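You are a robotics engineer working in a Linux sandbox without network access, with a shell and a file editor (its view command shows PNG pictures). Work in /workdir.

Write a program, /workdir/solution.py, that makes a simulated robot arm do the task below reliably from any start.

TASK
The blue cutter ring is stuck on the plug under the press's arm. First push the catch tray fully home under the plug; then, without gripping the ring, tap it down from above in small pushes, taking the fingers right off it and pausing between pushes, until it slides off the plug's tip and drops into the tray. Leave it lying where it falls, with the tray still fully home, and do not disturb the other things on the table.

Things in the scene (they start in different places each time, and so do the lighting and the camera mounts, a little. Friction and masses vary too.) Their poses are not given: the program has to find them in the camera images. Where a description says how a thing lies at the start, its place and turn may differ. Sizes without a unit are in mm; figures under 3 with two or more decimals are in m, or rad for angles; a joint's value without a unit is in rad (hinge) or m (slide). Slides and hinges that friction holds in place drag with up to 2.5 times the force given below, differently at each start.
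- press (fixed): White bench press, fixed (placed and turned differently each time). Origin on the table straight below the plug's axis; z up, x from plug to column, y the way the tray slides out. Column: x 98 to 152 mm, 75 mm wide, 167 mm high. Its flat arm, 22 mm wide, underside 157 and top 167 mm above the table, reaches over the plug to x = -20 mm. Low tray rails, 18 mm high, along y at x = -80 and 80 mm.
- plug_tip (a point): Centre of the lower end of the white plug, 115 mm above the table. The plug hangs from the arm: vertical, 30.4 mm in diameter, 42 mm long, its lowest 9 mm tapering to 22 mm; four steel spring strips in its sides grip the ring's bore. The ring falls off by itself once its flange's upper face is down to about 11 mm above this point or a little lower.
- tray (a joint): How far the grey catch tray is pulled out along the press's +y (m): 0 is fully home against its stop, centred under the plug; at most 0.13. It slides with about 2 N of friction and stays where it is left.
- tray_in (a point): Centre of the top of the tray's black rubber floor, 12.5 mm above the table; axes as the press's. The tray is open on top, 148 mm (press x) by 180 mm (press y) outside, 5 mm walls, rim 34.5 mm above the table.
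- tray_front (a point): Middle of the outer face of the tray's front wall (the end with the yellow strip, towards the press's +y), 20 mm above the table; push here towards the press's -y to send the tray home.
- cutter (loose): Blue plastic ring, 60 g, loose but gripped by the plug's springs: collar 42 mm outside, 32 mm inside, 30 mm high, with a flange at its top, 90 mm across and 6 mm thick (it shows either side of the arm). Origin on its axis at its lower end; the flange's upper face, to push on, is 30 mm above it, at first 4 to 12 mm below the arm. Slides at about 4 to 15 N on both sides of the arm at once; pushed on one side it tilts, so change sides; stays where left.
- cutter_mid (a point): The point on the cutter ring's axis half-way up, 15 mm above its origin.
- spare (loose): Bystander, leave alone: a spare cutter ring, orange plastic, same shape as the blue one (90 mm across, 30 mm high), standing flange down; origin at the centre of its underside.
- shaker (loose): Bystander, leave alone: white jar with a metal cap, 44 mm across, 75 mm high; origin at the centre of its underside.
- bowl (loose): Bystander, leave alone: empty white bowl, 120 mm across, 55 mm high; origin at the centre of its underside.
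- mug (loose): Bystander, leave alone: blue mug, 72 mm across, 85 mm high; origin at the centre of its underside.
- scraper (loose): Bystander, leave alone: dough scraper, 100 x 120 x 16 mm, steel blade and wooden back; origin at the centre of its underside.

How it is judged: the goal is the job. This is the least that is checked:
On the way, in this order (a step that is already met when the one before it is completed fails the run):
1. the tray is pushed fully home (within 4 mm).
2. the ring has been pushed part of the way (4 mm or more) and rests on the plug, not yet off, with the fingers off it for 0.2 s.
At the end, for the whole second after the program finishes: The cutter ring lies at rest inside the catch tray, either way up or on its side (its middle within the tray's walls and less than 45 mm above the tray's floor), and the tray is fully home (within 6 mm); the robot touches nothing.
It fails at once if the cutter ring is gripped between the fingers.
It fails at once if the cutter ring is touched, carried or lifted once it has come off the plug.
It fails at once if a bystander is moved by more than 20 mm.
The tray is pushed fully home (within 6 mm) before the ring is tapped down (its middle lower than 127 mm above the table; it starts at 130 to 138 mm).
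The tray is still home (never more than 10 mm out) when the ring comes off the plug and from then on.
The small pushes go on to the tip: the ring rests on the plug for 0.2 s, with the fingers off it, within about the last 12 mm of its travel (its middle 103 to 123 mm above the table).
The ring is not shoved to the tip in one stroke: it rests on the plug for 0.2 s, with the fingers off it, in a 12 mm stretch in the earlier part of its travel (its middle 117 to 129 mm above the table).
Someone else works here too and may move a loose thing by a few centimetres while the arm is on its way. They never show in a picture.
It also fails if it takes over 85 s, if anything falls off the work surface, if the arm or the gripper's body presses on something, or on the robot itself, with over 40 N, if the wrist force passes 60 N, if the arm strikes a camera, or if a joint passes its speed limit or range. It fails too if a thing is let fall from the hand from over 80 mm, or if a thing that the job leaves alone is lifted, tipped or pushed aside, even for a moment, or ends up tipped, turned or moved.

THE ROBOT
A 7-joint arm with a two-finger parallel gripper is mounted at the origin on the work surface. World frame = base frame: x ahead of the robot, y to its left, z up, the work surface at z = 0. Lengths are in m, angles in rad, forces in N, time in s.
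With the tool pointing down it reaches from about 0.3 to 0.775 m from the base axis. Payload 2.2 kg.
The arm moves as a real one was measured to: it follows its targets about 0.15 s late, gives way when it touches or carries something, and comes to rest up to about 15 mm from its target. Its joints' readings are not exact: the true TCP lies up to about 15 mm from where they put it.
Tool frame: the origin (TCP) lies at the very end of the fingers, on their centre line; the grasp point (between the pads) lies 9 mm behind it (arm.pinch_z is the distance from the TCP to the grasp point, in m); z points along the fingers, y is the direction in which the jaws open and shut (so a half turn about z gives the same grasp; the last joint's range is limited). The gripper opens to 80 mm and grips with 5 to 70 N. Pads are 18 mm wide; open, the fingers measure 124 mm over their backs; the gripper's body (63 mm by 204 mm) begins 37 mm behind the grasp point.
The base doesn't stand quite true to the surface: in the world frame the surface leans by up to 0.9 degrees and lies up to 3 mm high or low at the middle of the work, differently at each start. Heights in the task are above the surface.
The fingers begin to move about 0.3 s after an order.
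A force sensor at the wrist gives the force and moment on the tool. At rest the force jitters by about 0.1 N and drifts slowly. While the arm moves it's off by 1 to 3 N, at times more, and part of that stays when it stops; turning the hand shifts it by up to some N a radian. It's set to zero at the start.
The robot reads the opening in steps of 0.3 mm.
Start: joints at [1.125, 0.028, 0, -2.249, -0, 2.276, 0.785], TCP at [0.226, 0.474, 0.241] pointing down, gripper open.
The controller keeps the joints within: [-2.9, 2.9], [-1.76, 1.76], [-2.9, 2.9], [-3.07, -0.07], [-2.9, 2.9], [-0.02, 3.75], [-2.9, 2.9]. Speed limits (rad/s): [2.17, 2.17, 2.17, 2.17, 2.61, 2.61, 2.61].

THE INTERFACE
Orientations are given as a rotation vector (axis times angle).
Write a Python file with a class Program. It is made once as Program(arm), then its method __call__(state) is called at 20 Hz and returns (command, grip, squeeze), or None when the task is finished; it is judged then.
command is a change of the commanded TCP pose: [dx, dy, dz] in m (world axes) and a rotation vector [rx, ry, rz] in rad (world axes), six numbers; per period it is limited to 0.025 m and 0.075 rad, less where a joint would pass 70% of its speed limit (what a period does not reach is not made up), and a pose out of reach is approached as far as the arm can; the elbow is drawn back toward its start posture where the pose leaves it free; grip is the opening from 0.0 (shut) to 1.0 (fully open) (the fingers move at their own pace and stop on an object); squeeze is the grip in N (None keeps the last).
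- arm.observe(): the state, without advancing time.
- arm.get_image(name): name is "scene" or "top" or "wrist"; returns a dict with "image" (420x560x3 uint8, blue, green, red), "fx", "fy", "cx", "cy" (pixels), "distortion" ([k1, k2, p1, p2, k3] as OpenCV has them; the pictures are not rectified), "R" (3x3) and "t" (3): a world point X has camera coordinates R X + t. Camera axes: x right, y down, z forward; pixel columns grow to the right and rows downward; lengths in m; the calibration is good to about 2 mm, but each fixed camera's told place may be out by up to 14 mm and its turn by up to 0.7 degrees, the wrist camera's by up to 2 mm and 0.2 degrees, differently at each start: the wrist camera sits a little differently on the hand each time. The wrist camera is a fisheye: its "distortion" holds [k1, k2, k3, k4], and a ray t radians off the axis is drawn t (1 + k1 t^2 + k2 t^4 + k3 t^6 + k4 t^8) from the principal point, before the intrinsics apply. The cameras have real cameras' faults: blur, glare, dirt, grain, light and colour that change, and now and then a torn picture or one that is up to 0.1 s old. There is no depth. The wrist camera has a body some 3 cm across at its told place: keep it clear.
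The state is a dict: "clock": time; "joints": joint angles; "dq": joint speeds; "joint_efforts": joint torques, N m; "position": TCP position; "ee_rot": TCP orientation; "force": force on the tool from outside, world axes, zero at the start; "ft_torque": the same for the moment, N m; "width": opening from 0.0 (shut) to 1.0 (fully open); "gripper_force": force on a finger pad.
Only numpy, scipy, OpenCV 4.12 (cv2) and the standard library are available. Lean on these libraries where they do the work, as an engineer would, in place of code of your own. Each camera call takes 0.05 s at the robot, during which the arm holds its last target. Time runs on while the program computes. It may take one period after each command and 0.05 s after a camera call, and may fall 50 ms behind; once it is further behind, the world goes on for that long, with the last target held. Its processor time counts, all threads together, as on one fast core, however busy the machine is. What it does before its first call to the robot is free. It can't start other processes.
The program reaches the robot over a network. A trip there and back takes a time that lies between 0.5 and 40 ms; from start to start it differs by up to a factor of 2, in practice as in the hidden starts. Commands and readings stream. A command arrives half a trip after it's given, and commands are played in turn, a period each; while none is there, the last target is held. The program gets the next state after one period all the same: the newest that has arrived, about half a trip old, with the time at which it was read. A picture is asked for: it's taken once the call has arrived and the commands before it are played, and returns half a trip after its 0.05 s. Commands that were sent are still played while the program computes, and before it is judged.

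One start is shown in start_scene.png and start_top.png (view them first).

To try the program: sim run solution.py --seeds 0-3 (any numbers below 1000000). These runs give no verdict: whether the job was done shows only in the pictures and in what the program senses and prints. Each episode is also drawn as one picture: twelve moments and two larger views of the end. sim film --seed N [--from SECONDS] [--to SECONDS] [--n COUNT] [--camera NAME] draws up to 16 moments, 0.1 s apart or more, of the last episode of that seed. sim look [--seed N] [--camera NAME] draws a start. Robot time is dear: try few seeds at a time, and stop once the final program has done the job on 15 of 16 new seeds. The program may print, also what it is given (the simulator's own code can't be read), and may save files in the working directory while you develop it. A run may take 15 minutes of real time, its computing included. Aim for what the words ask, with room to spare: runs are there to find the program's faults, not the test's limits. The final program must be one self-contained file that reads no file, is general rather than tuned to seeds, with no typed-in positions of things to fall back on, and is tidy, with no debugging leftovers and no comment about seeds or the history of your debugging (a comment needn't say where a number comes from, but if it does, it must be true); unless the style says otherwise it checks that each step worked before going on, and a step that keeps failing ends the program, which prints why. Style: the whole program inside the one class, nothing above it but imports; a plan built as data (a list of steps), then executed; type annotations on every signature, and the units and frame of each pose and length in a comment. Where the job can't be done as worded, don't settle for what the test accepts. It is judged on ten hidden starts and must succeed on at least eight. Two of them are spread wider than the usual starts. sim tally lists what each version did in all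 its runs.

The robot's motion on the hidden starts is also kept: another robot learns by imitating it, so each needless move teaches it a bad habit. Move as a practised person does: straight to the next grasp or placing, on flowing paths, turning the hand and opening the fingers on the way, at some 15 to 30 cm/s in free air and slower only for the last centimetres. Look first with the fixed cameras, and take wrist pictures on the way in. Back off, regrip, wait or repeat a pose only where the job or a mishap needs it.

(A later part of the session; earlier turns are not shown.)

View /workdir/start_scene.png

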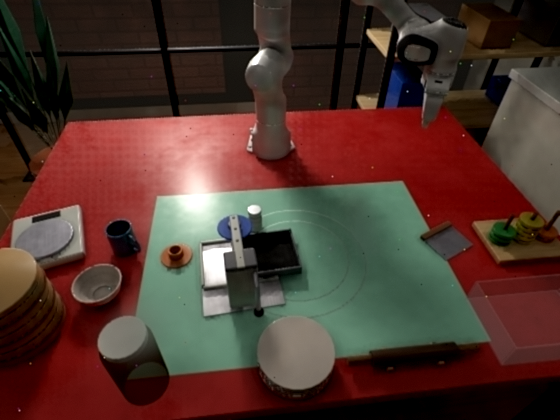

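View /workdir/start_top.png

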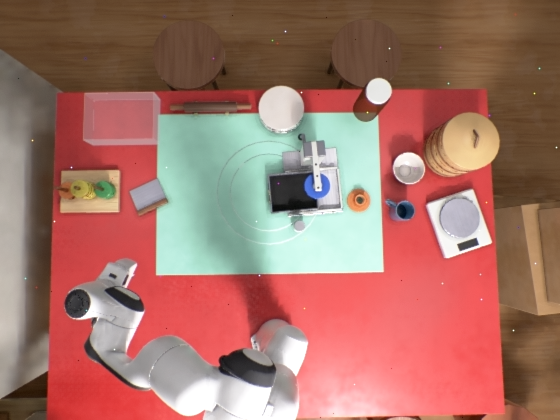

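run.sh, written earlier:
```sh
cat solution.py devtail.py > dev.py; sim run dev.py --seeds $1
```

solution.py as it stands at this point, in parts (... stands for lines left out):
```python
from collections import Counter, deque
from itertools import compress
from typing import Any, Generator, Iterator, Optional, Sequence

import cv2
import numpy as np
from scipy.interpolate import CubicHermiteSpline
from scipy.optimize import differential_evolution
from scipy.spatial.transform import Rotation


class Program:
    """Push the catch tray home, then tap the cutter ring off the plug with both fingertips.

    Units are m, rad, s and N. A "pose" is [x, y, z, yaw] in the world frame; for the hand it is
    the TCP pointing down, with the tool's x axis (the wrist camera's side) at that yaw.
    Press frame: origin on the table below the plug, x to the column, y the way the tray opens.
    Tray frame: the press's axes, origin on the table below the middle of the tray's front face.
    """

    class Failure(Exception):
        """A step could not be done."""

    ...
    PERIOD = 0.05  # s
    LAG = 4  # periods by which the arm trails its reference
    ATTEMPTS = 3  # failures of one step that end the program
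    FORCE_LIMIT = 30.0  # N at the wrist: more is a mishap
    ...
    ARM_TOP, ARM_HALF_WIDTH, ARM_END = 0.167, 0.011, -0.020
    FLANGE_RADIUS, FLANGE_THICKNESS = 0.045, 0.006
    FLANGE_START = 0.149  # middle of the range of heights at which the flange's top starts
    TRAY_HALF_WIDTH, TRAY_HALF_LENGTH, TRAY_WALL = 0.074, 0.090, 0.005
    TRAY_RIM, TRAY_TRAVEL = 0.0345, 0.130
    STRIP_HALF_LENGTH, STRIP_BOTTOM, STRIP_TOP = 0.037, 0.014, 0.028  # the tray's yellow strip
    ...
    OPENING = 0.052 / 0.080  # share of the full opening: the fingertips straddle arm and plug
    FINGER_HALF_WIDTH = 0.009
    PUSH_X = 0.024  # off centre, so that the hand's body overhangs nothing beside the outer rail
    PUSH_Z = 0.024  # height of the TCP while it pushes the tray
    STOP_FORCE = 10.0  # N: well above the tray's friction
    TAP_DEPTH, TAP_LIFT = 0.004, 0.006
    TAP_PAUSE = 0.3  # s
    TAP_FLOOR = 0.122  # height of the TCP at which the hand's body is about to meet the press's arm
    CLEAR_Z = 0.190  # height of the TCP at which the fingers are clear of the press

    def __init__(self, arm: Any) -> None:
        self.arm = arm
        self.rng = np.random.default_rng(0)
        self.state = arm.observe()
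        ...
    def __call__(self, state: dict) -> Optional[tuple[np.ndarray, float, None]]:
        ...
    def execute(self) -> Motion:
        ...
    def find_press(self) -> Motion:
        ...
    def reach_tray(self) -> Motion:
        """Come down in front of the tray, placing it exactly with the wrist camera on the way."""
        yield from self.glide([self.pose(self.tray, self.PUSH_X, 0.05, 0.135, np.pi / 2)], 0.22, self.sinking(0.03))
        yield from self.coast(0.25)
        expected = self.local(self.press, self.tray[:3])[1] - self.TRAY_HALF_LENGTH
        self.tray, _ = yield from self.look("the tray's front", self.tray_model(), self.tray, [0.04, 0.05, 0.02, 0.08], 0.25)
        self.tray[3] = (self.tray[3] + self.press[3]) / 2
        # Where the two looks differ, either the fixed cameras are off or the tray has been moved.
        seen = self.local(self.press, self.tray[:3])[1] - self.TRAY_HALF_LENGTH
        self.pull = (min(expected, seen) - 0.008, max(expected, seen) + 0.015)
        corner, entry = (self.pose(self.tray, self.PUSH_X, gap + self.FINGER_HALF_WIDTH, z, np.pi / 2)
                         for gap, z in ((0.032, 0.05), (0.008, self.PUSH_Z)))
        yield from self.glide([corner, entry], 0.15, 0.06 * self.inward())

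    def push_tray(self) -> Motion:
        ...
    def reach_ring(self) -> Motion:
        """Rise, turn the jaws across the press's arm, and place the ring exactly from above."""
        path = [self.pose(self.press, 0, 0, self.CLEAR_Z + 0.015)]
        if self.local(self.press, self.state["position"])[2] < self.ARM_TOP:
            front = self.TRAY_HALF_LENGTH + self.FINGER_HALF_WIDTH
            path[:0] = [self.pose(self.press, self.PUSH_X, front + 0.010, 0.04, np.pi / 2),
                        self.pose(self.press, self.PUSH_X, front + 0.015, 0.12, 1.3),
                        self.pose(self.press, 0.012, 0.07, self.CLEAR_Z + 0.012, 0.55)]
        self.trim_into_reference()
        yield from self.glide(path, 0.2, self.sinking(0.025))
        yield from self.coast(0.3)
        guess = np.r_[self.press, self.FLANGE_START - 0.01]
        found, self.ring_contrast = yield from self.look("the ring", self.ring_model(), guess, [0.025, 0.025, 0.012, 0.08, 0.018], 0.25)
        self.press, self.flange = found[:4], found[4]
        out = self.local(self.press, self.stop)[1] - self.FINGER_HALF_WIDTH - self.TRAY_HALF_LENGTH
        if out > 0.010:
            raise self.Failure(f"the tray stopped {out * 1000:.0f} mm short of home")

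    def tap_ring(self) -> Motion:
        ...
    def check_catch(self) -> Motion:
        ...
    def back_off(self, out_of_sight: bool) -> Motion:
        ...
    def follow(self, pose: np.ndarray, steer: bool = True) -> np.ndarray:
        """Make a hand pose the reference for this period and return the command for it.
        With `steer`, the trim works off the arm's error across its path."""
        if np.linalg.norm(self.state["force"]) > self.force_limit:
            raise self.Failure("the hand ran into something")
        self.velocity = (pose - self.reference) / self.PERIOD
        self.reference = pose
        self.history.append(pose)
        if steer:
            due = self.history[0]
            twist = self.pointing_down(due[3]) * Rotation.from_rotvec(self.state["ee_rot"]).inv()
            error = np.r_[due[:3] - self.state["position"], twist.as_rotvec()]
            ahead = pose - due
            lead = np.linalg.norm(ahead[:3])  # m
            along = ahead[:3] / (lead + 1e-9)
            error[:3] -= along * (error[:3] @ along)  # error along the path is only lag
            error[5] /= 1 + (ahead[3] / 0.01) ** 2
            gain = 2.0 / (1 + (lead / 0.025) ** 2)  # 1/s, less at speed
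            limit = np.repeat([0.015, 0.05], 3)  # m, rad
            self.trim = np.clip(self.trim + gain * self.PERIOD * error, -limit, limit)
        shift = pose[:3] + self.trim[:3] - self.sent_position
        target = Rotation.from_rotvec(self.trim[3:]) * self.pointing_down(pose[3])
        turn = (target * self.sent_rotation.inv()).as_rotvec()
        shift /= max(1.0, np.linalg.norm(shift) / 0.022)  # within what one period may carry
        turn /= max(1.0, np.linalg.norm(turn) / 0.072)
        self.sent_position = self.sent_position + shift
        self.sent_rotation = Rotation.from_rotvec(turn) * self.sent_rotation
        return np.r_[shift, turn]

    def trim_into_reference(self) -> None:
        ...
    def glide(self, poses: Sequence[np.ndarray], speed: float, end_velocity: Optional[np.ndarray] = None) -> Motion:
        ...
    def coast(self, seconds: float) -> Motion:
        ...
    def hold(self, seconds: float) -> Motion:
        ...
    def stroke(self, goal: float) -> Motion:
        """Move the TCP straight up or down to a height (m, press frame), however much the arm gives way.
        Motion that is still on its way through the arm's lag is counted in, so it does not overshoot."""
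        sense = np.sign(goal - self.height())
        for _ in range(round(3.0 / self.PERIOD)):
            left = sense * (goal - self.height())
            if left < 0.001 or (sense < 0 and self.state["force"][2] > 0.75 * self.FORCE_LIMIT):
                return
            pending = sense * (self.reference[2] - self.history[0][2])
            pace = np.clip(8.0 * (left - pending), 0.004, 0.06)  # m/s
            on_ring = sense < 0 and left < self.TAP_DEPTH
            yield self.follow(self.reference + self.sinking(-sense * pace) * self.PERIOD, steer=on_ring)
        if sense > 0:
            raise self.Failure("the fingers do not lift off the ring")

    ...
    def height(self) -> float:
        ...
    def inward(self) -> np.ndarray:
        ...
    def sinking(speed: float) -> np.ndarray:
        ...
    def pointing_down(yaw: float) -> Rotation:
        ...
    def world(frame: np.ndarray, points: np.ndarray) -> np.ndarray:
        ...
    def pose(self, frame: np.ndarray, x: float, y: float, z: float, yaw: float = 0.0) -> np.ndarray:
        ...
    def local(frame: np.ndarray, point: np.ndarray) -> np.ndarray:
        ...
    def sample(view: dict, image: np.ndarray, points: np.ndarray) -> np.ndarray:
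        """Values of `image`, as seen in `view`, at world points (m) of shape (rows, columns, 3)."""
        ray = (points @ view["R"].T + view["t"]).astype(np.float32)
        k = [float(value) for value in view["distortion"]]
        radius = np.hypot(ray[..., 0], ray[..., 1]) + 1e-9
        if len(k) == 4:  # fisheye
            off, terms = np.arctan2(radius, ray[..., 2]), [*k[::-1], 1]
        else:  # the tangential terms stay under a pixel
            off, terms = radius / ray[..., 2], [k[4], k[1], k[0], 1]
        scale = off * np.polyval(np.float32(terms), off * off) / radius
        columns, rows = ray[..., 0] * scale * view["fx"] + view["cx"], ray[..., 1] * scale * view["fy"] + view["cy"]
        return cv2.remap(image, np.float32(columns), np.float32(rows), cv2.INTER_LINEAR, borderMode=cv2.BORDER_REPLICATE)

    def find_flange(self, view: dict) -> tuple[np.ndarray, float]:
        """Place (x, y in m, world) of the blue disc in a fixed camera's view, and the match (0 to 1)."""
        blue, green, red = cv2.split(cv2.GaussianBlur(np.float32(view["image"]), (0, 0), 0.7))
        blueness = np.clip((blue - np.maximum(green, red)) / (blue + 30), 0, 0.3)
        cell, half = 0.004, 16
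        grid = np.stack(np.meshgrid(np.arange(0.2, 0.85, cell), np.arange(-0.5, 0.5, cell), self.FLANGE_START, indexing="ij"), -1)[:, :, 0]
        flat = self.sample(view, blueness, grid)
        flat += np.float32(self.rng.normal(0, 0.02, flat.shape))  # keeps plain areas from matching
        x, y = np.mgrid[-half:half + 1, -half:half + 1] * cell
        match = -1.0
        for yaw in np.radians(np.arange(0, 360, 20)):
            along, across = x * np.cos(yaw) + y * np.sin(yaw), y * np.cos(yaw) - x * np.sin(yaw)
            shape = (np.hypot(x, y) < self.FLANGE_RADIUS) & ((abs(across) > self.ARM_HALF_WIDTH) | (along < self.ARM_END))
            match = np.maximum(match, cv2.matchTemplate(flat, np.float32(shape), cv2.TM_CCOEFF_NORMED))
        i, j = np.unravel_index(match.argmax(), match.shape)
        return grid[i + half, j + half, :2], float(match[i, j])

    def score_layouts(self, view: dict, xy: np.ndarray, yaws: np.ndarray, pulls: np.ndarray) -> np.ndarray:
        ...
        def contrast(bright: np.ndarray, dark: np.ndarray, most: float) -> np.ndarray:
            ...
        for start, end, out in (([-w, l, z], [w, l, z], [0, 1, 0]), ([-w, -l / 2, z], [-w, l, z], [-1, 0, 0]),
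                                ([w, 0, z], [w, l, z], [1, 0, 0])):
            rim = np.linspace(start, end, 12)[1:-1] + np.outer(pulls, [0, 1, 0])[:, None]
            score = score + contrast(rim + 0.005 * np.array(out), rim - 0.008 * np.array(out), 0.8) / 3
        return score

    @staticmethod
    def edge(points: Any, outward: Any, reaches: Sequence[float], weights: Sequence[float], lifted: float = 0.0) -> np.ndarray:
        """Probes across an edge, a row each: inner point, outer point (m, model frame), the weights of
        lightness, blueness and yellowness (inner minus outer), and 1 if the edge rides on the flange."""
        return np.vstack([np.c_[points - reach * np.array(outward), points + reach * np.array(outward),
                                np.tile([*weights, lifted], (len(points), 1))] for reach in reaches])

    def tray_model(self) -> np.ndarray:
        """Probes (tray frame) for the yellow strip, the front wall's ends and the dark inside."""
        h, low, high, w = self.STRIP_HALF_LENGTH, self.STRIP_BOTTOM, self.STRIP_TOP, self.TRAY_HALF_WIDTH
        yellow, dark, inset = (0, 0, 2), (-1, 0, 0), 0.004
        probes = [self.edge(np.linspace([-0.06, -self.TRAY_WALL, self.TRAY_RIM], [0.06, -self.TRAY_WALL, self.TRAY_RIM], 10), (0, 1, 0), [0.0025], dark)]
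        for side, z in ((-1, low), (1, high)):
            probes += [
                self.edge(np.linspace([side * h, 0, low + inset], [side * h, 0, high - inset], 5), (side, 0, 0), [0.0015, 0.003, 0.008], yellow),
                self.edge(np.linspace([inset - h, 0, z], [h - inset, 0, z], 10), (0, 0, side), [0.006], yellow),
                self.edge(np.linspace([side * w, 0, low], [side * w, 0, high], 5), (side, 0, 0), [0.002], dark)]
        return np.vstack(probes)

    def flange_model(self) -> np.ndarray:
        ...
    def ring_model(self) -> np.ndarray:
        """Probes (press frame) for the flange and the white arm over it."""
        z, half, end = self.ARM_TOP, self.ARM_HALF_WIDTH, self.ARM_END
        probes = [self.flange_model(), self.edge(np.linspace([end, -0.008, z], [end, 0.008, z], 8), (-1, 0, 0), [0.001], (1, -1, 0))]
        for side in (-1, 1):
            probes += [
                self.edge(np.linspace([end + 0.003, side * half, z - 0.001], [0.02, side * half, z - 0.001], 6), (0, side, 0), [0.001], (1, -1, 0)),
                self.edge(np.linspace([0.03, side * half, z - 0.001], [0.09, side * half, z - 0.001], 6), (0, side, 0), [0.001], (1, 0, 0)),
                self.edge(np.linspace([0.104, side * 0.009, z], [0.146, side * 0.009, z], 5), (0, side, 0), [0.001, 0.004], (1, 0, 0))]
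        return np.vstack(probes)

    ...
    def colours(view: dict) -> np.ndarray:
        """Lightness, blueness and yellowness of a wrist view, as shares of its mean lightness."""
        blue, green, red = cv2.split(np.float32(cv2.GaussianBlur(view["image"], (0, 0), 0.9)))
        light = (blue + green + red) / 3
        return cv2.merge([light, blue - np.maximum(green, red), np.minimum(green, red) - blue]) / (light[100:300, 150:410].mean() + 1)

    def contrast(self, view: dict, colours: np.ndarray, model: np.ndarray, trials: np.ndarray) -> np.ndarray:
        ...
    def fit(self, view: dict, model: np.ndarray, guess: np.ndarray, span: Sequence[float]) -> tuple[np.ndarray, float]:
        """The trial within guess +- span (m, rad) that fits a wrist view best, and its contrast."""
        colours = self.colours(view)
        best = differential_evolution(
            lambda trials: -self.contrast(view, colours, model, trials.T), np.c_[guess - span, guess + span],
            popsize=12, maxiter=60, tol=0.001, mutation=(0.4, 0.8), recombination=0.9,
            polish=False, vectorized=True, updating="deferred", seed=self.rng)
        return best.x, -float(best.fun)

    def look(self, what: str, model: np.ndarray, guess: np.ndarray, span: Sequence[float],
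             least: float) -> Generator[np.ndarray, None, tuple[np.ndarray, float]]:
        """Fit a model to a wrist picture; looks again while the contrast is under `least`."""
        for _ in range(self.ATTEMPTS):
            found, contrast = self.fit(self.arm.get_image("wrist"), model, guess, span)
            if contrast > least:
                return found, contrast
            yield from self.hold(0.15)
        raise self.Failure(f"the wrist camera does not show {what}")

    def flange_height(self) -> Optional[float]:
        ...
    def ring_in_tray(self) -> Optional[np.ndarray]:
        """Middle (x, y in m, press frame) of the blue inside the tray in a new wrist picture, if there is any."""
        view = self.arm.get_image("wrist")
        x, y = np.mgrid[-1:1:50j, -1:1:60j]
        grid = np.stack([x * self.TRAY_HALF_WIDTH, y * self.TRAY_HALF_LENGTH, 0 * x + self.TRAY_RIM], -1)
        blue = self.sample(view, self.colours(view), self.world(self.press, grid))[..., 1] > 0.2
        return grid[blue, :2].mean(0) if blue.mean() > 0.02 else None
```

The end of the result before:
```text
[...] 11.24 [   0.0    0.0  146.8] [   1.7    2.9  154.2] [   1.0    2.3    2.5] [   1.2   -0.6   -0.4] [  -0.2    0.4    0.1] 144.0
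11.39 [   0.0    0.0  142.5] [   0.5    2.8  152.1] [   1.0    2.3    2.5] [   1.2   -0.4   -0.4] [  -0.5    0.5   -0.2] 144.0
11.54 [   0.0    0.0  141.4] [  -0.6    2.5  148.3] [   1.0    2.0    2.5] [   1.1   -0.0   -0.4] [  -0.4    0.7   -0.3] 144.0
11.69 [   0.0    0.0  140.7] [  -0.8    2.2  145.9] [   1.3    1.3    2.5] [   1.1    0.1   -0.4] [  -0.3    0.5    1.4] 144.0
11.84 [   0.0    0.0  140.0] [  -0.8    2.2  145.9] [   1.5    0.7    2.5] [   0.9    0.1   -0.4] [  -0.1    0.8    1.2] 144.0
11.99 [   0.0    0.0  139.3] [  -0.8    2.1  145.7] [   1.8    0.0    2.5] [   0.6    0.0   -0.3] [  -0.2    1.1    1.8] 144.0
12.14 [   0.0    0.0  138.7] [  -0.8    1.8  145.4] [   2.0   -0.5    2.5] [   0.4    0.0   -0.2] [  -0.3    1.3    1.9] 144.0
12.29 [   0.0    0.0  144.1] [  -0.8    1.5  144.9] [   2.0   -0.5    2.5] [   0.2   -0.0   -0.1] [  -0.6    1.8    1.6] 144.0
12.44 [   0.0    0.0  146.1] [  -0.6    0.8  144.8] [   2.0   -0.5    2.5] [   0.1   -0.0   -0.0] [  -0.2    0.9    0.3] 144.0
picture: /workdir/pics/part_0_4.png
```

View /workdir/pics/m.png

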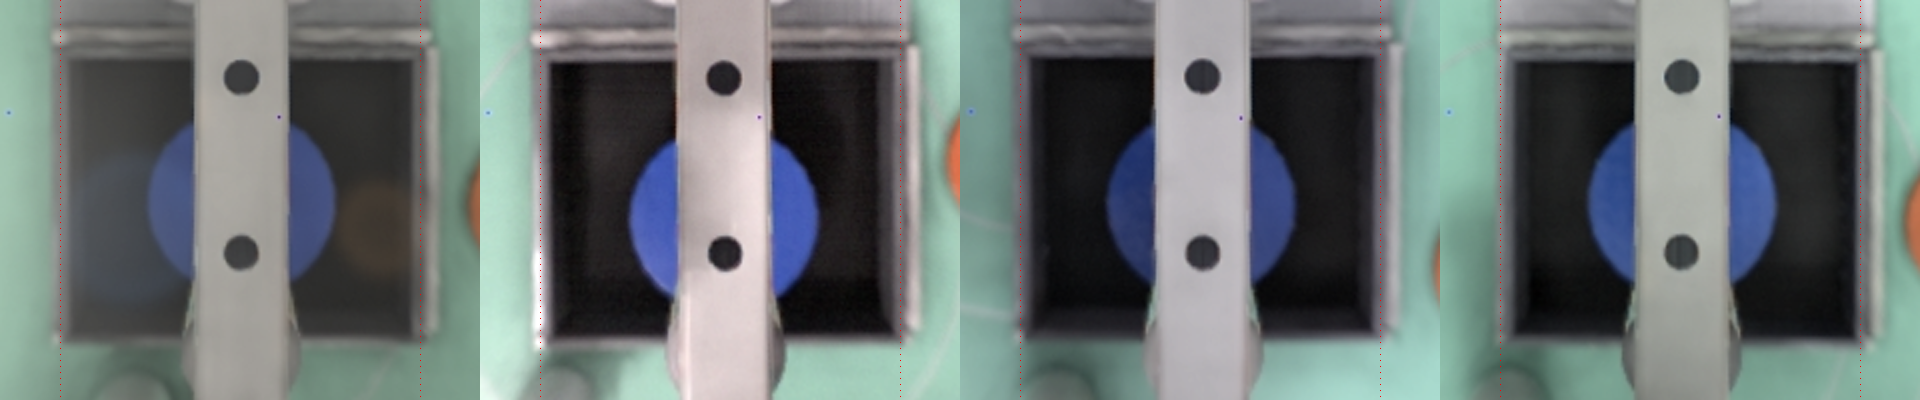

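```bash
cd /workdir; sed -i 's|gain = 2.0 / (1 + (lead / 0.025) \*\* 2)|gain = 2.0 / (1 + (lead / 0.018) ** 4)|; s|np.clip(8.0 \* (left - pending), 0.004, 0.06)|np.clip(6.0 * (left - pending), 0.009, 0.06)|' solution.py
cat > stress.py <<'E'
import pickle,sys,glob,numpy as np,cv2,time
from solution import Program as P
np.set_printoptions(precision=1,suppress=True,linewidth=170)
p=P.__new__(P); p.rng=rng=np.random.default_rng(1)
class A:
    def get_image(s,n): return s.d[n]
p.arm=A()
if len(sys.argv)==1:
 for f in sorted(glob.glob('d/g_*')):
    p.arm.d=d=pickle.load(open(f,'rb')); t=time.time(); list(p.find_press()); t=time.time()-t
    o=[]
    for n in ('top','scene'):
        xy,m=p.find_flange(d[n]); o.append(m*100)
    yaws,pulls=np.radians(np.arange(-180,180,2.)),np.arange(0,.131,.005)
    sc=sum(p.score_layouts(d[n],p.find_flange(d[n])[0],yaws,pulls) for n in ('top','scene')); i,j=np.unravel_index(sc.argmax(),sc.shape)
    print(p.press*1e3,pulls[j],np.array(o),'best %.2f otheryaw %.2f otherpull %.2f t %.2f'%(sc.max(),sc[abs(yaws-yaws[i])>.25].max(),sc[:,abs(pulls-pulls[j])>.02].max(),t))
for f in sys.argv[1:] or sorted(glob.glob('d/r_*')):
    log,pics=pickle.load(open(f,'rb'))
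    for k,model,span,off in ((2,p.tray_model(),[.04,.05,.02,.08],[.03,.04,.012,.06]),(3,p.ring_model(),[.025,.025,.012,.08,.018],[.015,.015,.006,.05,.012])):
        truth=log[-1][3].tolist()+[.149] if k==3 else pics[3][4]
        R=[p.fit(pics[k][1],model,truth+rng.uniform(-1,1,len(off))*off,span) for _ in range(12)]
        X=np.array([r[0] for r in R]); print(k,np.abs(X-np.median(X,0)).max(0)*1e3,'%.2f %.2f'%(min(r[1] for r in R),max(r[1] for r in R)),end='   ')
    print()
E
python3 stress.py
```

View /workdir/pics/part_0_4.png

```text
[444.   48.    0.  279.3] 0.085 [85.2 80.1] best 2.31 otheryaw 0.60 otherpull 1.76 t 0.54
[ 524.   -74.     0.  -279.3] 0.095 [89.2 78.6] best 1.69 otheryaw 0.58 otherpull 1.50 t 0.12
[444.  -70.    0.   69.8] 0.095 [85.7 75.2] best 2.19 otheryaw 0.50 otherpull 1.68 t 0.12
[ 540.   -58.     0.  -279.3] 0.07 [83.7 77.8] best 2.20 otheryaw 0.89 otherpull 1.78 t 0.13
[ 578.     2.     0.  -174.5] 0.055 [79.7 84.3] best 2.11 otheryaw 0.76 otherpull 1.65 t 0.12
[ 582.   -46.     0.  -244.3] 0.105 [87.4 83.6] best 2.10 otheryaw 0.80 otherpull 1.60 t 0.15
[544.  -72.    0.  -34.9] 0.09 [84.2 84.8] best 2.28 otheryaw 0.60 otherpull 1.79 t 0.17
[ 438.   104.     0.  -174.5] 0.105 [84.  80.4] best 2.13 otheryaw 0.61 otherpull 1.73 t 0.17
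[506.  -62.    0.  174.5] 0.06 [86.6 77.9] best 2.16 otheryaw 0.60 otherpull 1.68 t 0.17
[594.  -80.    0.  104.7] 0.055 [86.6 82.9] best 1.94 otheryaw 0.75 otherpull 1.46 t 0.33
[ 488.  -138.     0.  -244.3] 0.11 [89.5 79.9] best 1.94 otheryaw 0.61 otherpull 1.51 t 0.16
[ 542.  -178.     0.  -244.3] 0.08 [83.8 81.7] best 1.86 otheryaw 0.67 otherpull 1.43 t 0.17
2 [0.1 0.2 0.3 2.7] 0.41 0.41   3 [0.3 0.1 0.5 1.1 0.3] 0.52 0.52   
2 [0.2 0.5 0.7 2.6] 0.61 0.61   3 [0.9 0.2 8.8 2.7 9.8] 0.57 0.62   
2 [0.3 0.4 0.7 2.6] 0.40 0.40   3 [0.2 0.1 0.3 1.4 0.3] 0.45 0.45   
2 [0.1 0.2 0.3 3.1] 0.54 0.54   3 [0.1 0.1 0.2 0.9 0.1] 0.61 0.61   
2 [0.1 0.3 0.5 3.3] 0.51 0.51   3 [0.2 0.1 0.2 1.2 0.2] 0.53 0.53   
2 [0.2 0.3 0.5 2.4] 0.48 0.48   3 [0.3 0.1 0.4 0.9 0.2] 0.51 0.51
```

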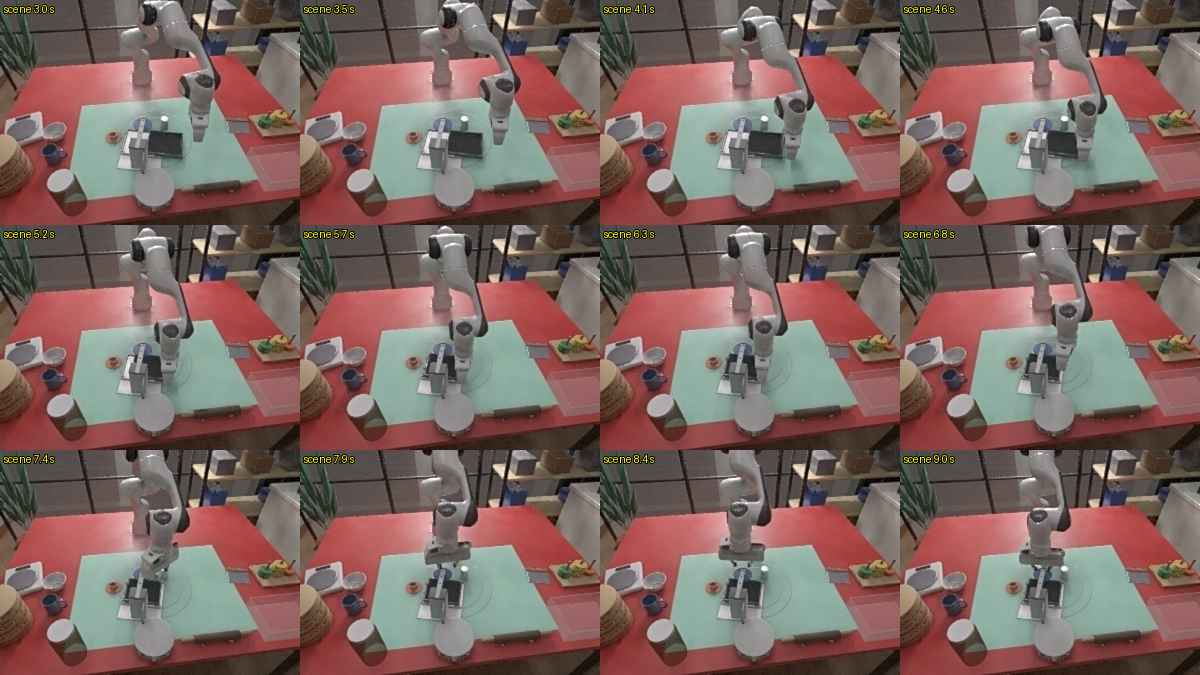

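```bash
cd /workdir; python3 - <<'E'
s=open('solution.py').read()
s=s.replace("guess = np.r_[self.press, self.FLANGE_START - 0.01]","guess = np.r_[self.press, self.flange]").replace("[0.025, 0.025, 0.012, 0.08, 0.018]","[0.02, 0.02, 0.01, 0.08, 0.006]")
s=s.replace("TAP_FLOOR = 0.122  # height of the TCP at which the hand's body is about to meet the press's arm","TAP_FLOOR = 0.121  # height of the TCP at which the hand's body meets the press's arm")
open('solution.py','w').write(s)
s=open('stress.py').read()
s=s.replace("[.025,.025,.012,.08,.018],[.015,.015,.006,.05,.012]","[.02,.02,.01,.08,.006],[.012,.012,.005,.05,.001]").replace("if len(sys.argv)==1","if 0")
open('stress.py','w').write(s)
E
python3 stress.py
for k in A B; do cat solution.py devtail.py > inj$k.py; done
cat >> injA.py <<'E'
    def look(s,what,*a):
        r=yield from super().look(what,*a)
        if 'tray' in what and not hasattr(s,'did'): s.did=1; r[0][2]+=.02
        return r
E
cat >> injB.py <<'E'
    def look(s,what,*a):
        r=yield from super().look(what,*a)
        if 'tray' in what and not hasattr(s,'did'): s.did=1; r[0][:]+=.02*s.inward()
        return r
    def ring_model(s): return super().ring_model()
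    _fh=flange_height
    def flange_height(s):
        s.n=getattr(s,'n',0)+1
        return None if s.n in (2,3) else s._fh()
E
sim run injA.py --seeds 6; sim run injB.py --seeds 7
```

```text
2 [0.1 0.2 0.3 5.2] 0.41 0.41   3 [0.2 0.  0.3 1.1 0.2] 0.52 0.52   
2 [0.2 0.3 0.5 2.5] 0.61 0.61   3 [0.2 0.1 0.2 1.1 0.3] 0.62 0.62   
2 [0.2 0.2 0.4 2.4] 0.40 0.40   3 [0.1 0.1 0.2 1.1 0.2] 0.45 0.45   
2 [0.1 0.3 0.3 1.9] 0.54 0.54   3 [0.2 0.1 0.3 1.6 0.2] 0.61 0.61   
2 [0.1 0.4 0.6 5.5] 0.51 0.51   3 [0.2 0.1 0.3 1.1 0.2] 0.53 0.53   
2 [0.2 0.3 0.4 2.1] 0.48 0.48   3 [0.3 0.1 0.3 0.9 0.3] 0.51 0.51   
seed 6: ran (30.71 s)
  peaks (forces smoothed over 0.04 s; joint_speed as a share of its limit): {'wrist_N': 14.24, 'joint_speed': 0.35}
  printed:
      t=2.71 fit [ 0.5613  0.1149  0.0085 -0.0908] 0.40 d [ 11.    5.1   8.5 -55.9]
    Could not push the tray home: the fingers met no stop.
      t=9.36 fit [ 0.5614  0.1141  0.0085 -0.0979] 0.41 d [  9.1   6.2   8.5 -63. ]
       pull (np.float64(0.08200000000000002), np.float64(0.11148150914255474)) stop [ 25.4514 -89.1473  21.2422]
      t=14.50 fit [ 0.5446 -0.0744  0.0055 -0.0983  0.1508] 0.49 d [ -4.4  -0.8  -3.  -32.    1.8]
       stop in press [ 26.5562 100.9555  24.2654]
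        | goal 146.8 z 147.3 xy [-1.2  0.1] F 2.0 dt 0.95 | goal 153.3 z 152.8 xy [2.1 1.7] F 1.9 dt 0.85 seen 144.5 now 154.0
        | goal 143.3 z 143.9 xy [-0.6  2. ] F 1.8 dt 1.08 | goal 149.9 z 149.4 xy [2.9 1. ] F 1.7 dt 0.85 seen 140.5 now 150.6
        | goal 139.9 z 140.8 xy [-0.3  1. ] F 1.8 dt 1.04 | goal 146.8 z 146.1 xy [2.9 0.3] F 1.9 dt 0.85 seen 138.0 now 147.4
        | goal 136.8 z 137.8 xy [-0.   0.3] F 1.6 dt 1.03 | goal 143.8 z 143.2 xy [2.9 0.1] F 1.6 dt 0.85 seen 135.0 now 144.5
        | goal 133.8 z 134.6 xy [-0.1  0.1] F 1.4 dt 0.98 | goal 140.6 z 140.1 xy [2.9 0.1] F 1.6 dt 0.85 seen 132.0 now 141.4
        | goal 130.6 z 131.4 xy [-0.  0.] F 1.1 dt 0.94 | goal 137.4 z 136.4 xy [3. 0.] F 0.5 dt 0.75 seen None now 137.8
        seen None now 137.8
        seen None now 193.8
    Done: the ring lies in the tray.
    d/r_1799216696162.pkl
seed 6 drawn, picture: /workdir/pics/film_23_6.png
1 run
seed 7: ran (20.02 s, 0.45 s of it while the program computed)
  peaks (forces smoothed over 0.04 s; joint_speed as a share of its limit): {'wrist_N': 16.08, 'joint_speed': 0.38}
  printed:
      t=2.39 fit [ 0.4796  0.2914  0.0093 -0.1909] 0.41 d [  5.7  -4.6   9.3 -16.3]
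       pull (np.float64(0.07343348802658581), np.float64(0.12000000000000006)) stop [ 25.2672 -76.677   22.2429]
      t=7.43 fit [ 0.4455  0.0956  0.0059 -0.1826  0.1443] 0.52 d [ 1.3 -3.4 -3.3  0.1 -4.7]
       stop in press [ 23.3792 102.0869  25.5832]
        | goal 140.3 z 141.2 xy [-0.1 -0.9] F 1.6 dt 0.85 | goal 147.2 z 146.5 xy [2.7 0.4] F 1.4 dt 0.85 seen 138.0 now 148.1
        | goal 137.2 z 138.2 xy [-0.4 -0.9] F 1.6 dt 1.00 | goal 144.2 z 143.5 xy [2.9 1. ] F 1.6 dt 0.90 seen 135.0 now 194.3
    Could not tap the ring off: the ring is still on the plug.
       pull (np.float64(0.07343348802658581), np.float64(0.12000000000000006)) stop [ 25.2672 -76.677   22.2429]
      t=14.43 fit [ 0.4459  0.0956  0.0032 -0.1823  0.1377] 0.45 d [ 0.5  0.  -2.7  0.3 -0.3]
       stop in press [ 22.9564 101.9566  28.2788]
        | goal 133.7 z 134.6 xy [-0.4 -0.2] F 1.5 dt 0.80 | goal 140.6 z 140.2 xy [2.7 1.3] F 1.2 dt 0.85 seen None now 141.6
        seen None now 141.6
        seen None now 193.4
    Done: the ring lies in the tray.
    d/r_1799216766975.pkl
seed 7 drawn, picture: /workdir/pics/film_24_7.png
1 run
```

```bash
cd /workdir; python3 - <<'E'
s=open('solution.py').read()
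def r(a,b):
    global s
    assert a in s,a
    s=s.replace(a,b)
r('''        colours = self.colours(view)
        best = differential_evolution(
            lambda trials: -self.contrast(view, colours, model, trials.T), np.c_[guess - span, guess + span],
            popsize=12, maxiter=60, tol=0.001, mutation=(0.4, 0.8), recombination=0.9,
            polish=False, vectorized=True, updating="deferred", seed=self.rng)
''','''        colours = self.colours(view)

        def cost(trials: np.ndarray) -> np.ndarray:
            return -self.contrast(view, colours, model, trials.T)

        best = differential_evolution(
            cost, np.c_[guess - span, guess + span], popsize=12, maxiter=60, tol=0.001, mutation=(0.4, 0.8),
            recombination=0.9, polish=False, vectorized=True, updating="deferred", seed=self.rng)
''')
r('''        grid = np.stack(np.meshgrid(np.arange(0.2, 0.85, cell), np.arange(-0.5, 0.5, cell), self.FLANGE_START, indexing="ij"), -1)[:, :, 0]
''','''        ahead, left = np.mgrid[0.2:0.85:cell, -0.5:0.5:cell]  # m, world: all that the arm can reach ahead of it
        grid = np.dstack([ahead, left, np.full_like(ahead, self.FLANGE_START)])
''')
r("# m, world: all that the arm can reach ahead of it","# m, world: the area searched")
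r("cell, half = 0.004, 16","cell, half = 0.004, 16  # m per cell; cells from the template's middle to its edge")
r('''        grid = np.stack([x * self.TRAY_HALF_WIDTH, y * self.TRAY_HALF_LENGTH, 0 * x + self.TRAY_RIM], -1)''','''        grid = np.dstack([x * self.TRAY_HALF_WIDTH, y * self.TRAY_HALF_LENGTH, np.full_like(x, self.TRAY_RIM)])''')
r('''        probes = [self.edge(np.linspace([-0.06, -self.TRAY_WALL, self.TRAY_RIM], [0.06, -self.TRAY_WALL, self.TRAY_RIM], 10), (0, 1, 0), [0.0025], dark)]
''','''        inner_rim = np.linspace([-0.06, -self.TRAY_WALL, self.TRAY_RIM], [0.06, -self.TRAY_WALL, self.TRAY_RIM], 10)
        probes = [self.edge(inner_rim, (0, 1, 0), [0.0025], dark)]
''')
r('''            probes += [
                self.edge(np.linspace([side * h, 0, low + inset], [side * h, 0, high - inset], 5), (side, 0, 0), [0.0015, 0.003, 0.008], yellow),
                self.edge(np.linspace([inset - h, 0, z], [h - inset, 0, z], 10), (0, 0, side), [0.006], yellow),
                self.edge(np.linspace([side * w, 0, low], [side * w, 0, high], 5), (side, 0, 0), [0.002], dark)]
''','''            strip_end = np.linspace([side * h, 0, low + inset], [side * h, 0, high - inset], 5)
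            strip_side = np.linspace([inset - h, 0, z], [h - inset, 0, z], 10)
            wall_end = np.linspace([side * w, 0, low], [side * w, 0, high], 5)
            probes += [self.edge(strip_end, (side, 0, 0), [0.0015, 0.003, 0.008], yellow),
                       self.edge(strip_side, (0, 0, side), [0.006], yellow),
                       self.edge(wall_end, (side, 0, 0), [0.002], dark)]
''')
a=s.index("        probes = [self.flange_model(), self.edge("); b=s.index("        return np.vstack(probes)",a)
s=s[:a]+'''        white, white_on_blue, bevel = (1, 0, 0), (1, -1, 0), z - 0.001
        tip = np.linspace([end, -0.008, z], [end, 0.008, z], 8)
        probes = [self.flange_model(), self.edge(tip, (-1, 0, 0), [0.001], white_on_blue)]
        for side in (-1, 1):
            over_ring = np.linspace([end + 0.003, side * half, bevel], [0.02, side * half, bevel], 6)
            over_tray = np.linspace([0.03, side * half, bevel], [0.09, side * half, bevel], 6)
            on_column = np.linspace([0.104, side * 0.009, z], [0.146, side * 0.009, z], 5)  # only its flat top shows
            probes += [self.edge(over_ring, (0, side, 0), [0.001], white_on_blue),
                       self.edge(over_tray, (0, side, 0), [0.001], white),
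                       self.edge(on_column, (0, side, 0), [0.001, 0.004], white)]
'''+s[b:]
r('''        return cv2.remap(image, np.float32(columns), np.float32(rows), cv2.INTER_LINEAR, borderMode=cv2.BORDER_REPLICATE)''','''        return cv2.remap(image, np.float32(columns), np.float32(rows), cv2.INTER_LINEAR,
                         borderMode=cv2.BORDER_REPLICATE)''')
r('''        return cv2.merge([light, blue - np.maximum(green, red), np.minimum(green, red) - blue]) / (light[100:300, 150:410].mean() + 1)''','''        channels = cv2.merge([light, blue - np.maximum(green, red), np.minimum(green, red) - blue])
        return channels / (light[100:300, 150:410].mean() + 1)''')
r("as shares of its mean lightness","as shares of the lightness of its middle")
r('''    def edge(points: Any, outward: Any, reaches: Sequence[float], weights: Sequence[float], lifted: float = 0.0) -> np.ndarray:''','''    def edge(points: np.ndarray, outward: ArrayLike, reaches: Sequence[float], weights: Sequence[float],
             lifted: float = 0.0) -> np.ndarray:''')
r("import numpy as np\n","import numpy as np\nfrom numpy.typing import ArrayLike\n")
r('''        self.tray, _ = yield from self.look("the tray's front", self.tray_model(), self.tray, [0.04, 0.05, 0.02, 0.08], 0.25)
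''','''        span = [0.05, 0.05, 0.02, 0.1]  # m, m, m, rad (world)
        self.tray, _ = yield from self.look("the tray's front", self.tray_model(), self.tray, span)
''')
r('''        guess = np.r_[self.press, self.flange]
        found, self.ring_contrast = yield from self.look("the ring", self.ring_model(), guess, [0.02, 0.02, 0.01, 0.08, 0.006], 0.25)
''','''        guess, span = np.r_[self.press, self.flange], [0.02, 0.02, 0.01, 0.08, 0.006]  # m, m, m, rad (world), m
        found, self.ring_contrast = yield from self.look("the ring", self.ring_model(), guess, span)
''')
r('''    def look(self, what: str, model: np.ndarray, guess: np.ndarray, span: Sequence[float],
             least: float) -> Gen''','''    def look(self, what: str, model: np.ndarray, guess: np.ndarray,
             span: Sequence[float]) -> Gen''')
r("looks again while the contrast is under `least`.","looks again if the fit is poor.")
r("if contrast > least:","if contrast > 0.25:")
r("        self.tray[3] = (self.tray[3] + self.press[3]) / 2","        self.tray[3] = 0.75 * self.tray[3] + 0.25 * self.press[3]")
r("    Press frame: origin","    Lengths and poses passed to `pose` are in the frame named first; speeds are in m/s.\n    Press frame: origin")
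open('solution.py','w').write(s)
E
awk 'length>120{print FILENAME": "FNR": "length}' solution.py; sed -i 's/\[.04,.05,.02,.08\]/[.05,.05,.02,.1]/' stress.py; python3 stress.py $(ls d/r_* | head -6); sh run.sh 100-105
```

```text
solution.py: 372: 122
2 [0.2 0.3 0.5 4.4] 0.41 0.41   3 [0.1 0.1 0.2 1.  0.3] 0.52 0.52   
2 [0.1 0.4 0.6 2.8] 0.61 0.61   3 [0.2 0.1 0.3 1.2 0.3] 0.62 0.62   
2 [0.2 0.4 0.5 2. ] 0.40 0.40   3 [0.1 0.1 0.2 1.4 0.2] 0.45 0.45   
2 [0.1 0.2 0.4 3.2] 0.54 0.54   3 [0.1 0.1 0.1 1.3 0.2] 0.61 0.61   
2 [0.1 0.4 0.8 1.7] 0.51 0.51   3 [0.1 0.1 0.3 1.2 0.2] 0.53 0.53   
2 [0.1 0.3 0.4 2.8] 0.48 0.48   3 [0.2 0.1 0.4 0.9 0.2] 0.51 0.51   
seed 100: ran (24.59 s, 0.37 s of it while the program computed)
  peaks (forces smoothed over 0.04 s; joint_speed as a share of its limit): {'wrist_N': 14.88, 'joint_speed': 0.37}
  printed:
      t=3.13 fit [ 0.6383  0.1439  0.0028 -0.3019] 0.43 d [ 11.5   4.4   2.8 -57.6]
       pull (np.float64(0.08699999999999997), np.float64(0.11702786465529245)) stop [ 25.7333 -89.2055  23.4584]
      t=8.27 fit [ 0.5846 -0.0377  0.0024 -0.2915  0.1515] 0.54 d [-0.3 -1.1 -0.5 -3.9  2.5]
       stop in press [ 25.2748 100.2467  23.9167]
        | goal 147.5 z 148.4 xy [-1.3 -0.1] F 1.6 dt 0.90 | goal 154.4 z 153.9 xy [1.7 2.8] F 1.7 dt 0.85 seen 145.0 now 155.1
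        | goal 144.4 z 145.1 xy [-1.   1.6] F 1.5 dt 1.08 | goal 151.1 z 150.3 xy [2.6 1.2] F 1.8 dt 0.85 seen 141.5 now 151.6
        | goal 141.1 z 141.8 xy [-0.2  0.6] F 1.6 dt 1.08 | goal 147.8 z 147.3 xy [2.8 0.7] F 1.5 dt 0.85 seen 138.0 now 148.4
        | goal 137.8 z 138.6 xy [-0.   0.1] F 1.8 dt 1.08 | goal 144.6 z 144.1 xy [2.8 0.7] F 1.7 dt 0.85 seen 135.0 now 145.2
        | goal 134.6 z 135.3 xy [-0.1 -0.1] F 1.4 dt 1.03 | goal 141.3 z 140.4 xy [2.6 0.7] F 1.4 dt 0.80 seen 131.5 now 141.6
        | goal 131.3 z 132.2 xy [-0.1 -0.1] F 0.8 dt 0.88 | goal 138.2 z 137.7 xy [2.6 0.7] F 0.6 dt 0.80 seen None now 138.8
        seen None now 138.8
        seen None now 194.1
    Done: the ring lies in the tray.
    d/r_1799216996906.pkl
seed 101: ran (25.14 s, 0.23 s of it while the program computed)
  peaks (forces smoothed over 0.04 s; joint_speed as a share of its limit): {'wrist_N': 16.48, 'joint_speed': 0.38}
  printed:
      t=3.13 fit [0.5762 0.0263 0.0039 0.0307] 0.47 d [  7.7  -3.6   3.9 -74.1]
       pull (np.float64(0.10265613133025481), np.float64(0.13)) stop [  23.9815 -106.1632   23.7426]
      t=8.47 fit [ 0.5819 -0.1785  0.0055  0.0413  0.1517] 0.53 d [-4.4  0.1  1.6 -7.8  2.7]
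       stop in press [27.6455 98.8861 22.1454]
        | goal 147.7 z 148.5 xy [0.7 0.4] F 2.7 dt 0.90 | goal 154.5 z 153.7 xy [3.9 1.2] F 2.1 dt 0.80 seen 144.0 now 154.8
        | goal 144.5 z 145.4 xy [1.  1.9] F 1.6 dt 1.03 | goal 151.4 z 150.6 xy [ 2.7 -0.1] F 2.3 dt 0.85 seen 142.5 now 152.0
        | goal 141.4 z 142.1 xy [0.3 0.6] F 2.2 dt 1.13 | goal 148.1 z 147.4 xy [ 2.4 -0.7] F 2.4 dt 0.85 seen 138.5 now 148.6
        | goal 138.1 z 138.9 xy [-0.2  0.2] F 2.4 dt 1.14 | goal 144.9 z 144.1 xy [ 2.6 -0.9] F 2.1 dt 0.85 seen 135.0 now 145.4
        | goal 134.9 z 135.7 xy [-0.1 -0. ] F 2.2 dt 1.13 | goal 141.7 z 140.8 xy [ 2.7 -0.8] F 2.2 dt 0.85 seen 132.5 now 142.1
        | goal 131.7 z 132.3 xy [ 0. -0.] F 2.0 dt 1.14 | goal 138.3 z 137.8 xy [ 2.9 -0.8] F 1.9 dt 0.85 seen None now 138.9
        seen None now 138.9
        seen None now 193.8
    Done: the ring lies in the tray.
    d/r_1799216998537.pkl
seed 102: ran (25.45 s, 0.61 s of it while the program computed)
  peaks (forces smoothed over 0.04 s; joint_speed as a share of its limit): {'wrist_N': 15.02, 'joint_speed': 0.37}
  printed:
      t=3.04 fit [ 0.4944  0.0657 -0.0001 -0.15  ] 0.40 d [  3.   -4.2  -0.1 -45.3]
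       pull (np.float64(0.10317177738077932), np.float64(0.13)) stop [  25.2665 -108.6323   23.5865]
      t=8.57 fit [ 0.4678 -0.1424 -0.0027 -0.1383  0.1529] 0.41 d [ 2.1 -2.4 -2.6  0.4  3.9]
       stop in press [ 22.9269 101.1129  26.168 ]
        | goal 148.9 z 149.8 xy [-2.5 -1. ] F 2.6 dt 0.90 | goal 155.8 z 154.9 xy [ 1.7 -0.8] F 2.4 dt 0.85 seen 144.0 now 156.4
        | goal 145.8 z 146.5 xy [-1.2 -0.2] F 2.5 dt 1.13 | goal 152.5 z 151.9 xy [ 3.2 -0.4] F 2.6 dt 0.90 seen 140.5 now 153.3
        | goal 142.5 z 143.3 xy [-0.3  0.1] F 2.7 dt 1.13 | goal 149.3 z 148.7 xy [ 3.5 -0.2] F 2.5 dt 0.90 seen 137.5 now 150.1
        | goal 139.3 z 140.2 xy [0.1 0.3] F 2.5 dt 1.13 | goal 146.2 z 145.6 xy [ 3.6 -0.2] F 2.4 dt 0.90 seen 134.5 now 147.0
        | goal 136.2 z 136.9 xy [0.1 0.4] F 2.4 dt 1.12 | goal 142.9 z 142.4 xy [ 3.6 -0.2] F 2.3 dt 0.90 seen 131.5 now 143.7
        | goal 132.9 z 133.5 xy [-0.   0.3] F 1.5 dt 0.98 | goal 139.5 z 139.1 xy [ 3.9 -0.2] F 0.1 dt 0.80 seen None now 140.3
        seen None now 140.3
        seen None now 194.5
    Done: the ring lies in the tray.
    d/r_1799217000644.pkl
seed 103: ran (22.07 s, 0.87 s of it while the program computed)
  peaks (forces smoothed over 0.04 s; joint_speed as a share of its limit): {'wrist_N': 13.91, 'joint_speed': 0.43}
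  printed:
      t=2.84 fit [ 0.4969  0.195  -0.0004  0.1854] 0.52 d [-10.1 -14.1  -0.4  10.9]
       pull (np.float64(0.07982674043209054), np.float64(0.11499999999999998)) stop [ 25.9318 -86.6482  22.6694]
      t=8.13 fit [0.5341 0.0103 0.0014 0.1983 0.147 ] 0.52 d [ 3.5 -2.1  1.7 15.6 -2. ]
       stop in press [ 24.4552 101.3236  20.9518]
        | goal 143.0 z 144.0 xy [-2.5 -0.4] F 1.7 dt 0.90 | goal 150.0 z 149.2 xy [ 2.9 -0.2] F 1.6 dt 0.85 seen 139.5 now 150.5
        | goal 140.0 z 140.7 xy [0.1 0.7] F 1.6 dt 1.08 | goal 146.7 z 146.2 xy [3.3 0.7] F 1.5 dt 0.85 seen 136.5 now 147.3
        | goal 136.7 z 137.6 xy [0.1 1.1] F 1.3 dt 1.03 | goal 143.6 z 142.9 xy [ 3.  -0.2] F 1.5 dt 0.85 seen 134.0 now 144.2
        | goal 133.6 z 134.6 xy [0.  0.3] F 0.8 dt 0.93 | goal 140.6 z 139.8 xy [ 2.7 -0.3] F 1.5 dt 0.85 seen 132.0 now 141.2
        | goal 130.6 z 131.5 xy [0.1 0.1] F 0.9 dt 0.88 | goal 137.5 z 136.7 xy [ 3.  -0.4] F 0.4 dt 0.75 seen None now 137.9
        seen None now 137.9
        seen None now 195.0
    Done: the ring lies in the tray.
    d/r_1799216990622.pkl
seed 104: ran (24.62 s, 0.05 s of it while the program computed)
  peaks (forces smoothed over 0.04 s; joint_speed as a share of its limit): {'wrist_N': 15.07, 'joint_speed': 0.36}
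  printed:
      t=2.79 fit [ 0.6288  0.1602  0.0061 -0.2406] 0.44 d [ 13.5  -7.1   6.1 -66. ]
       pull (np.float64(0.07734753395126848), np.float64(0.105)) stop [ 26.3762 -86.0281  22.7788]
      t=7.97 fit [ 0.5856 -0.0216  0.0029 -0.2426  0.1512] 0.51 d [ -2.1  -1.3  -3.3 -18.5   2.2]
       stop in press [ 26.2228 101.2452  26.0612]
        | goal 147.2 z 147.9 xy [-1.4  0.1] F 2.3 dt 0.95 | goal 153.9 z 153.1 xy [1.5 2.8] F 2.2 dt 0.85 seen 145.5 now 154.3
        | goal 143.9 z 144.5 xy [-1.   1.9] F 2.0 dt 1.12 | goal 150.5 z 149.6 xy [2.7 0.9] F 1.9 dt 0.85 seen 141.0 now 150.9
        | goal 140.5 z 141.5 xy [0.  0.3] F 2.3 dt 1.12 | goal 147.5 z 146.5 xy [2.7 0.6] F 2.4 dt 0.85 seen 138.0 now 147.8
        | goal 137.5 z 138.5 xy [ 0. -0.] F 2.2 dt 1.12 | goal 144.5 z 143.6 xy [2.7 0.6] F 2.1 dt 0.85 seen 135.0 now 144.9
        | goal 134.5 z 135.2 xy [-0.1 -0.1] F 1.8 dt 1.13 | goal 141.2 z 140.7 xy [2.8 0.7] F 1.9 dt 0.85 seen 131.5 now 141.7
        | goal 131.2 z 132.0 xy [-0.2 -0.1] F 1.3 dt 1.03 | goal 138.0 z 137.1 xy [2.9 0.7] F 1.0 dt 0.75 seen None now 138.3
        seen None now 138.3
        seen None now 194.0
    Done: the ring lies in the tray.
    d/r_1799217060278.pkl
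seed 105: ran (24.57 s, 0.05 s of it while the program computed)
  peaks (forces smoothed over 0.04 s; joint_speed as a share of its limit): {'wrist_N': 13.31, 'joint_speed': 0.36}
  printed:
      t=2.36 fit [ 0.5711  0.2523  0.0072 -0.0244] 0.43 d [  9.1 -14.7   7.2 -24.4]
       pull (np.float64(0.07233768425852069), np.float64(0.11)) stop [ 24.05   -84.6398  24.1051]
      t=7.59 fit [ 0.5684  0.0663  0.0051 -0.0155  0.1523] 0.47 d [ 0.7 -2.4 -2.1  2.8  3.3]
       stop in press [ 23.6255 101.3461  26.2521]
        | goal 148.3 z 148.7 xy [-1.7 -0.6] F 2.4 dt 0.95 | goal 154.7 z 153.8 xy [1.3 1.7] F 2.2 dt 0.85 seen 144.5 now 155.2
        | goal 144.7 z 145.5 xy [-1.1  1. ] F 2.4 dt 1.13 | goal 151.5 z 150.9 xy [2.7 0.8] F 2.6 dt 0.90 seen 141.0 now 152.2
        | goal 141.5 z 142.5 xy [-0.3  0.4] F 2.3 dt 1.14 | goal 148.5 z 147.9 xy [2.9 0.5] F 2.3 dt 0.90 seen 138.0 now 149.2
        | goal 138.5 z 139.4 xy [0. 0.] F 2.4 dt 1.13 | goal 145.4 z 144.4 xy [2.7 0.4] F 2.2 dt 0.85 seen 135.0 now 145.8
        | goal 135.4 z 136.3 xy [ 0. -0.] F 2.3 dt 1.14 | goal 142.3 z 141.4 xy [2.8 0.5] F 2.3 dt 0.85 seen 132.0 now 142.7
        | goal 132.3 z 133.2 xy [-0.1 -0. ] F 1.9 dt 1.08 | goal 139.2 z 138.7 xy [3.1 0.6] F 1.9 dt 0.85 seen None now 139.9
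        seen None now 139.9
        seen None now 194.4
    Done: the ring lies in the tray.
    d/r_1799217053551.pkl
seed 100 drawn, picture: /workdir/pics/film_30_100.png
seed 101 drawn, picture: /workdir/pics/film_30_101.png
seed 102 drawn, picture: /workdir/pics/film_30_102.png
seed 103 drawn, picture: /workdir/pics/film_30_103.png
seed 104 drawn, picture: /workdir/pics/film_30_104.png
seed 105 drawn, picture: /workdir/pics/film_30_105.png
6 run
```

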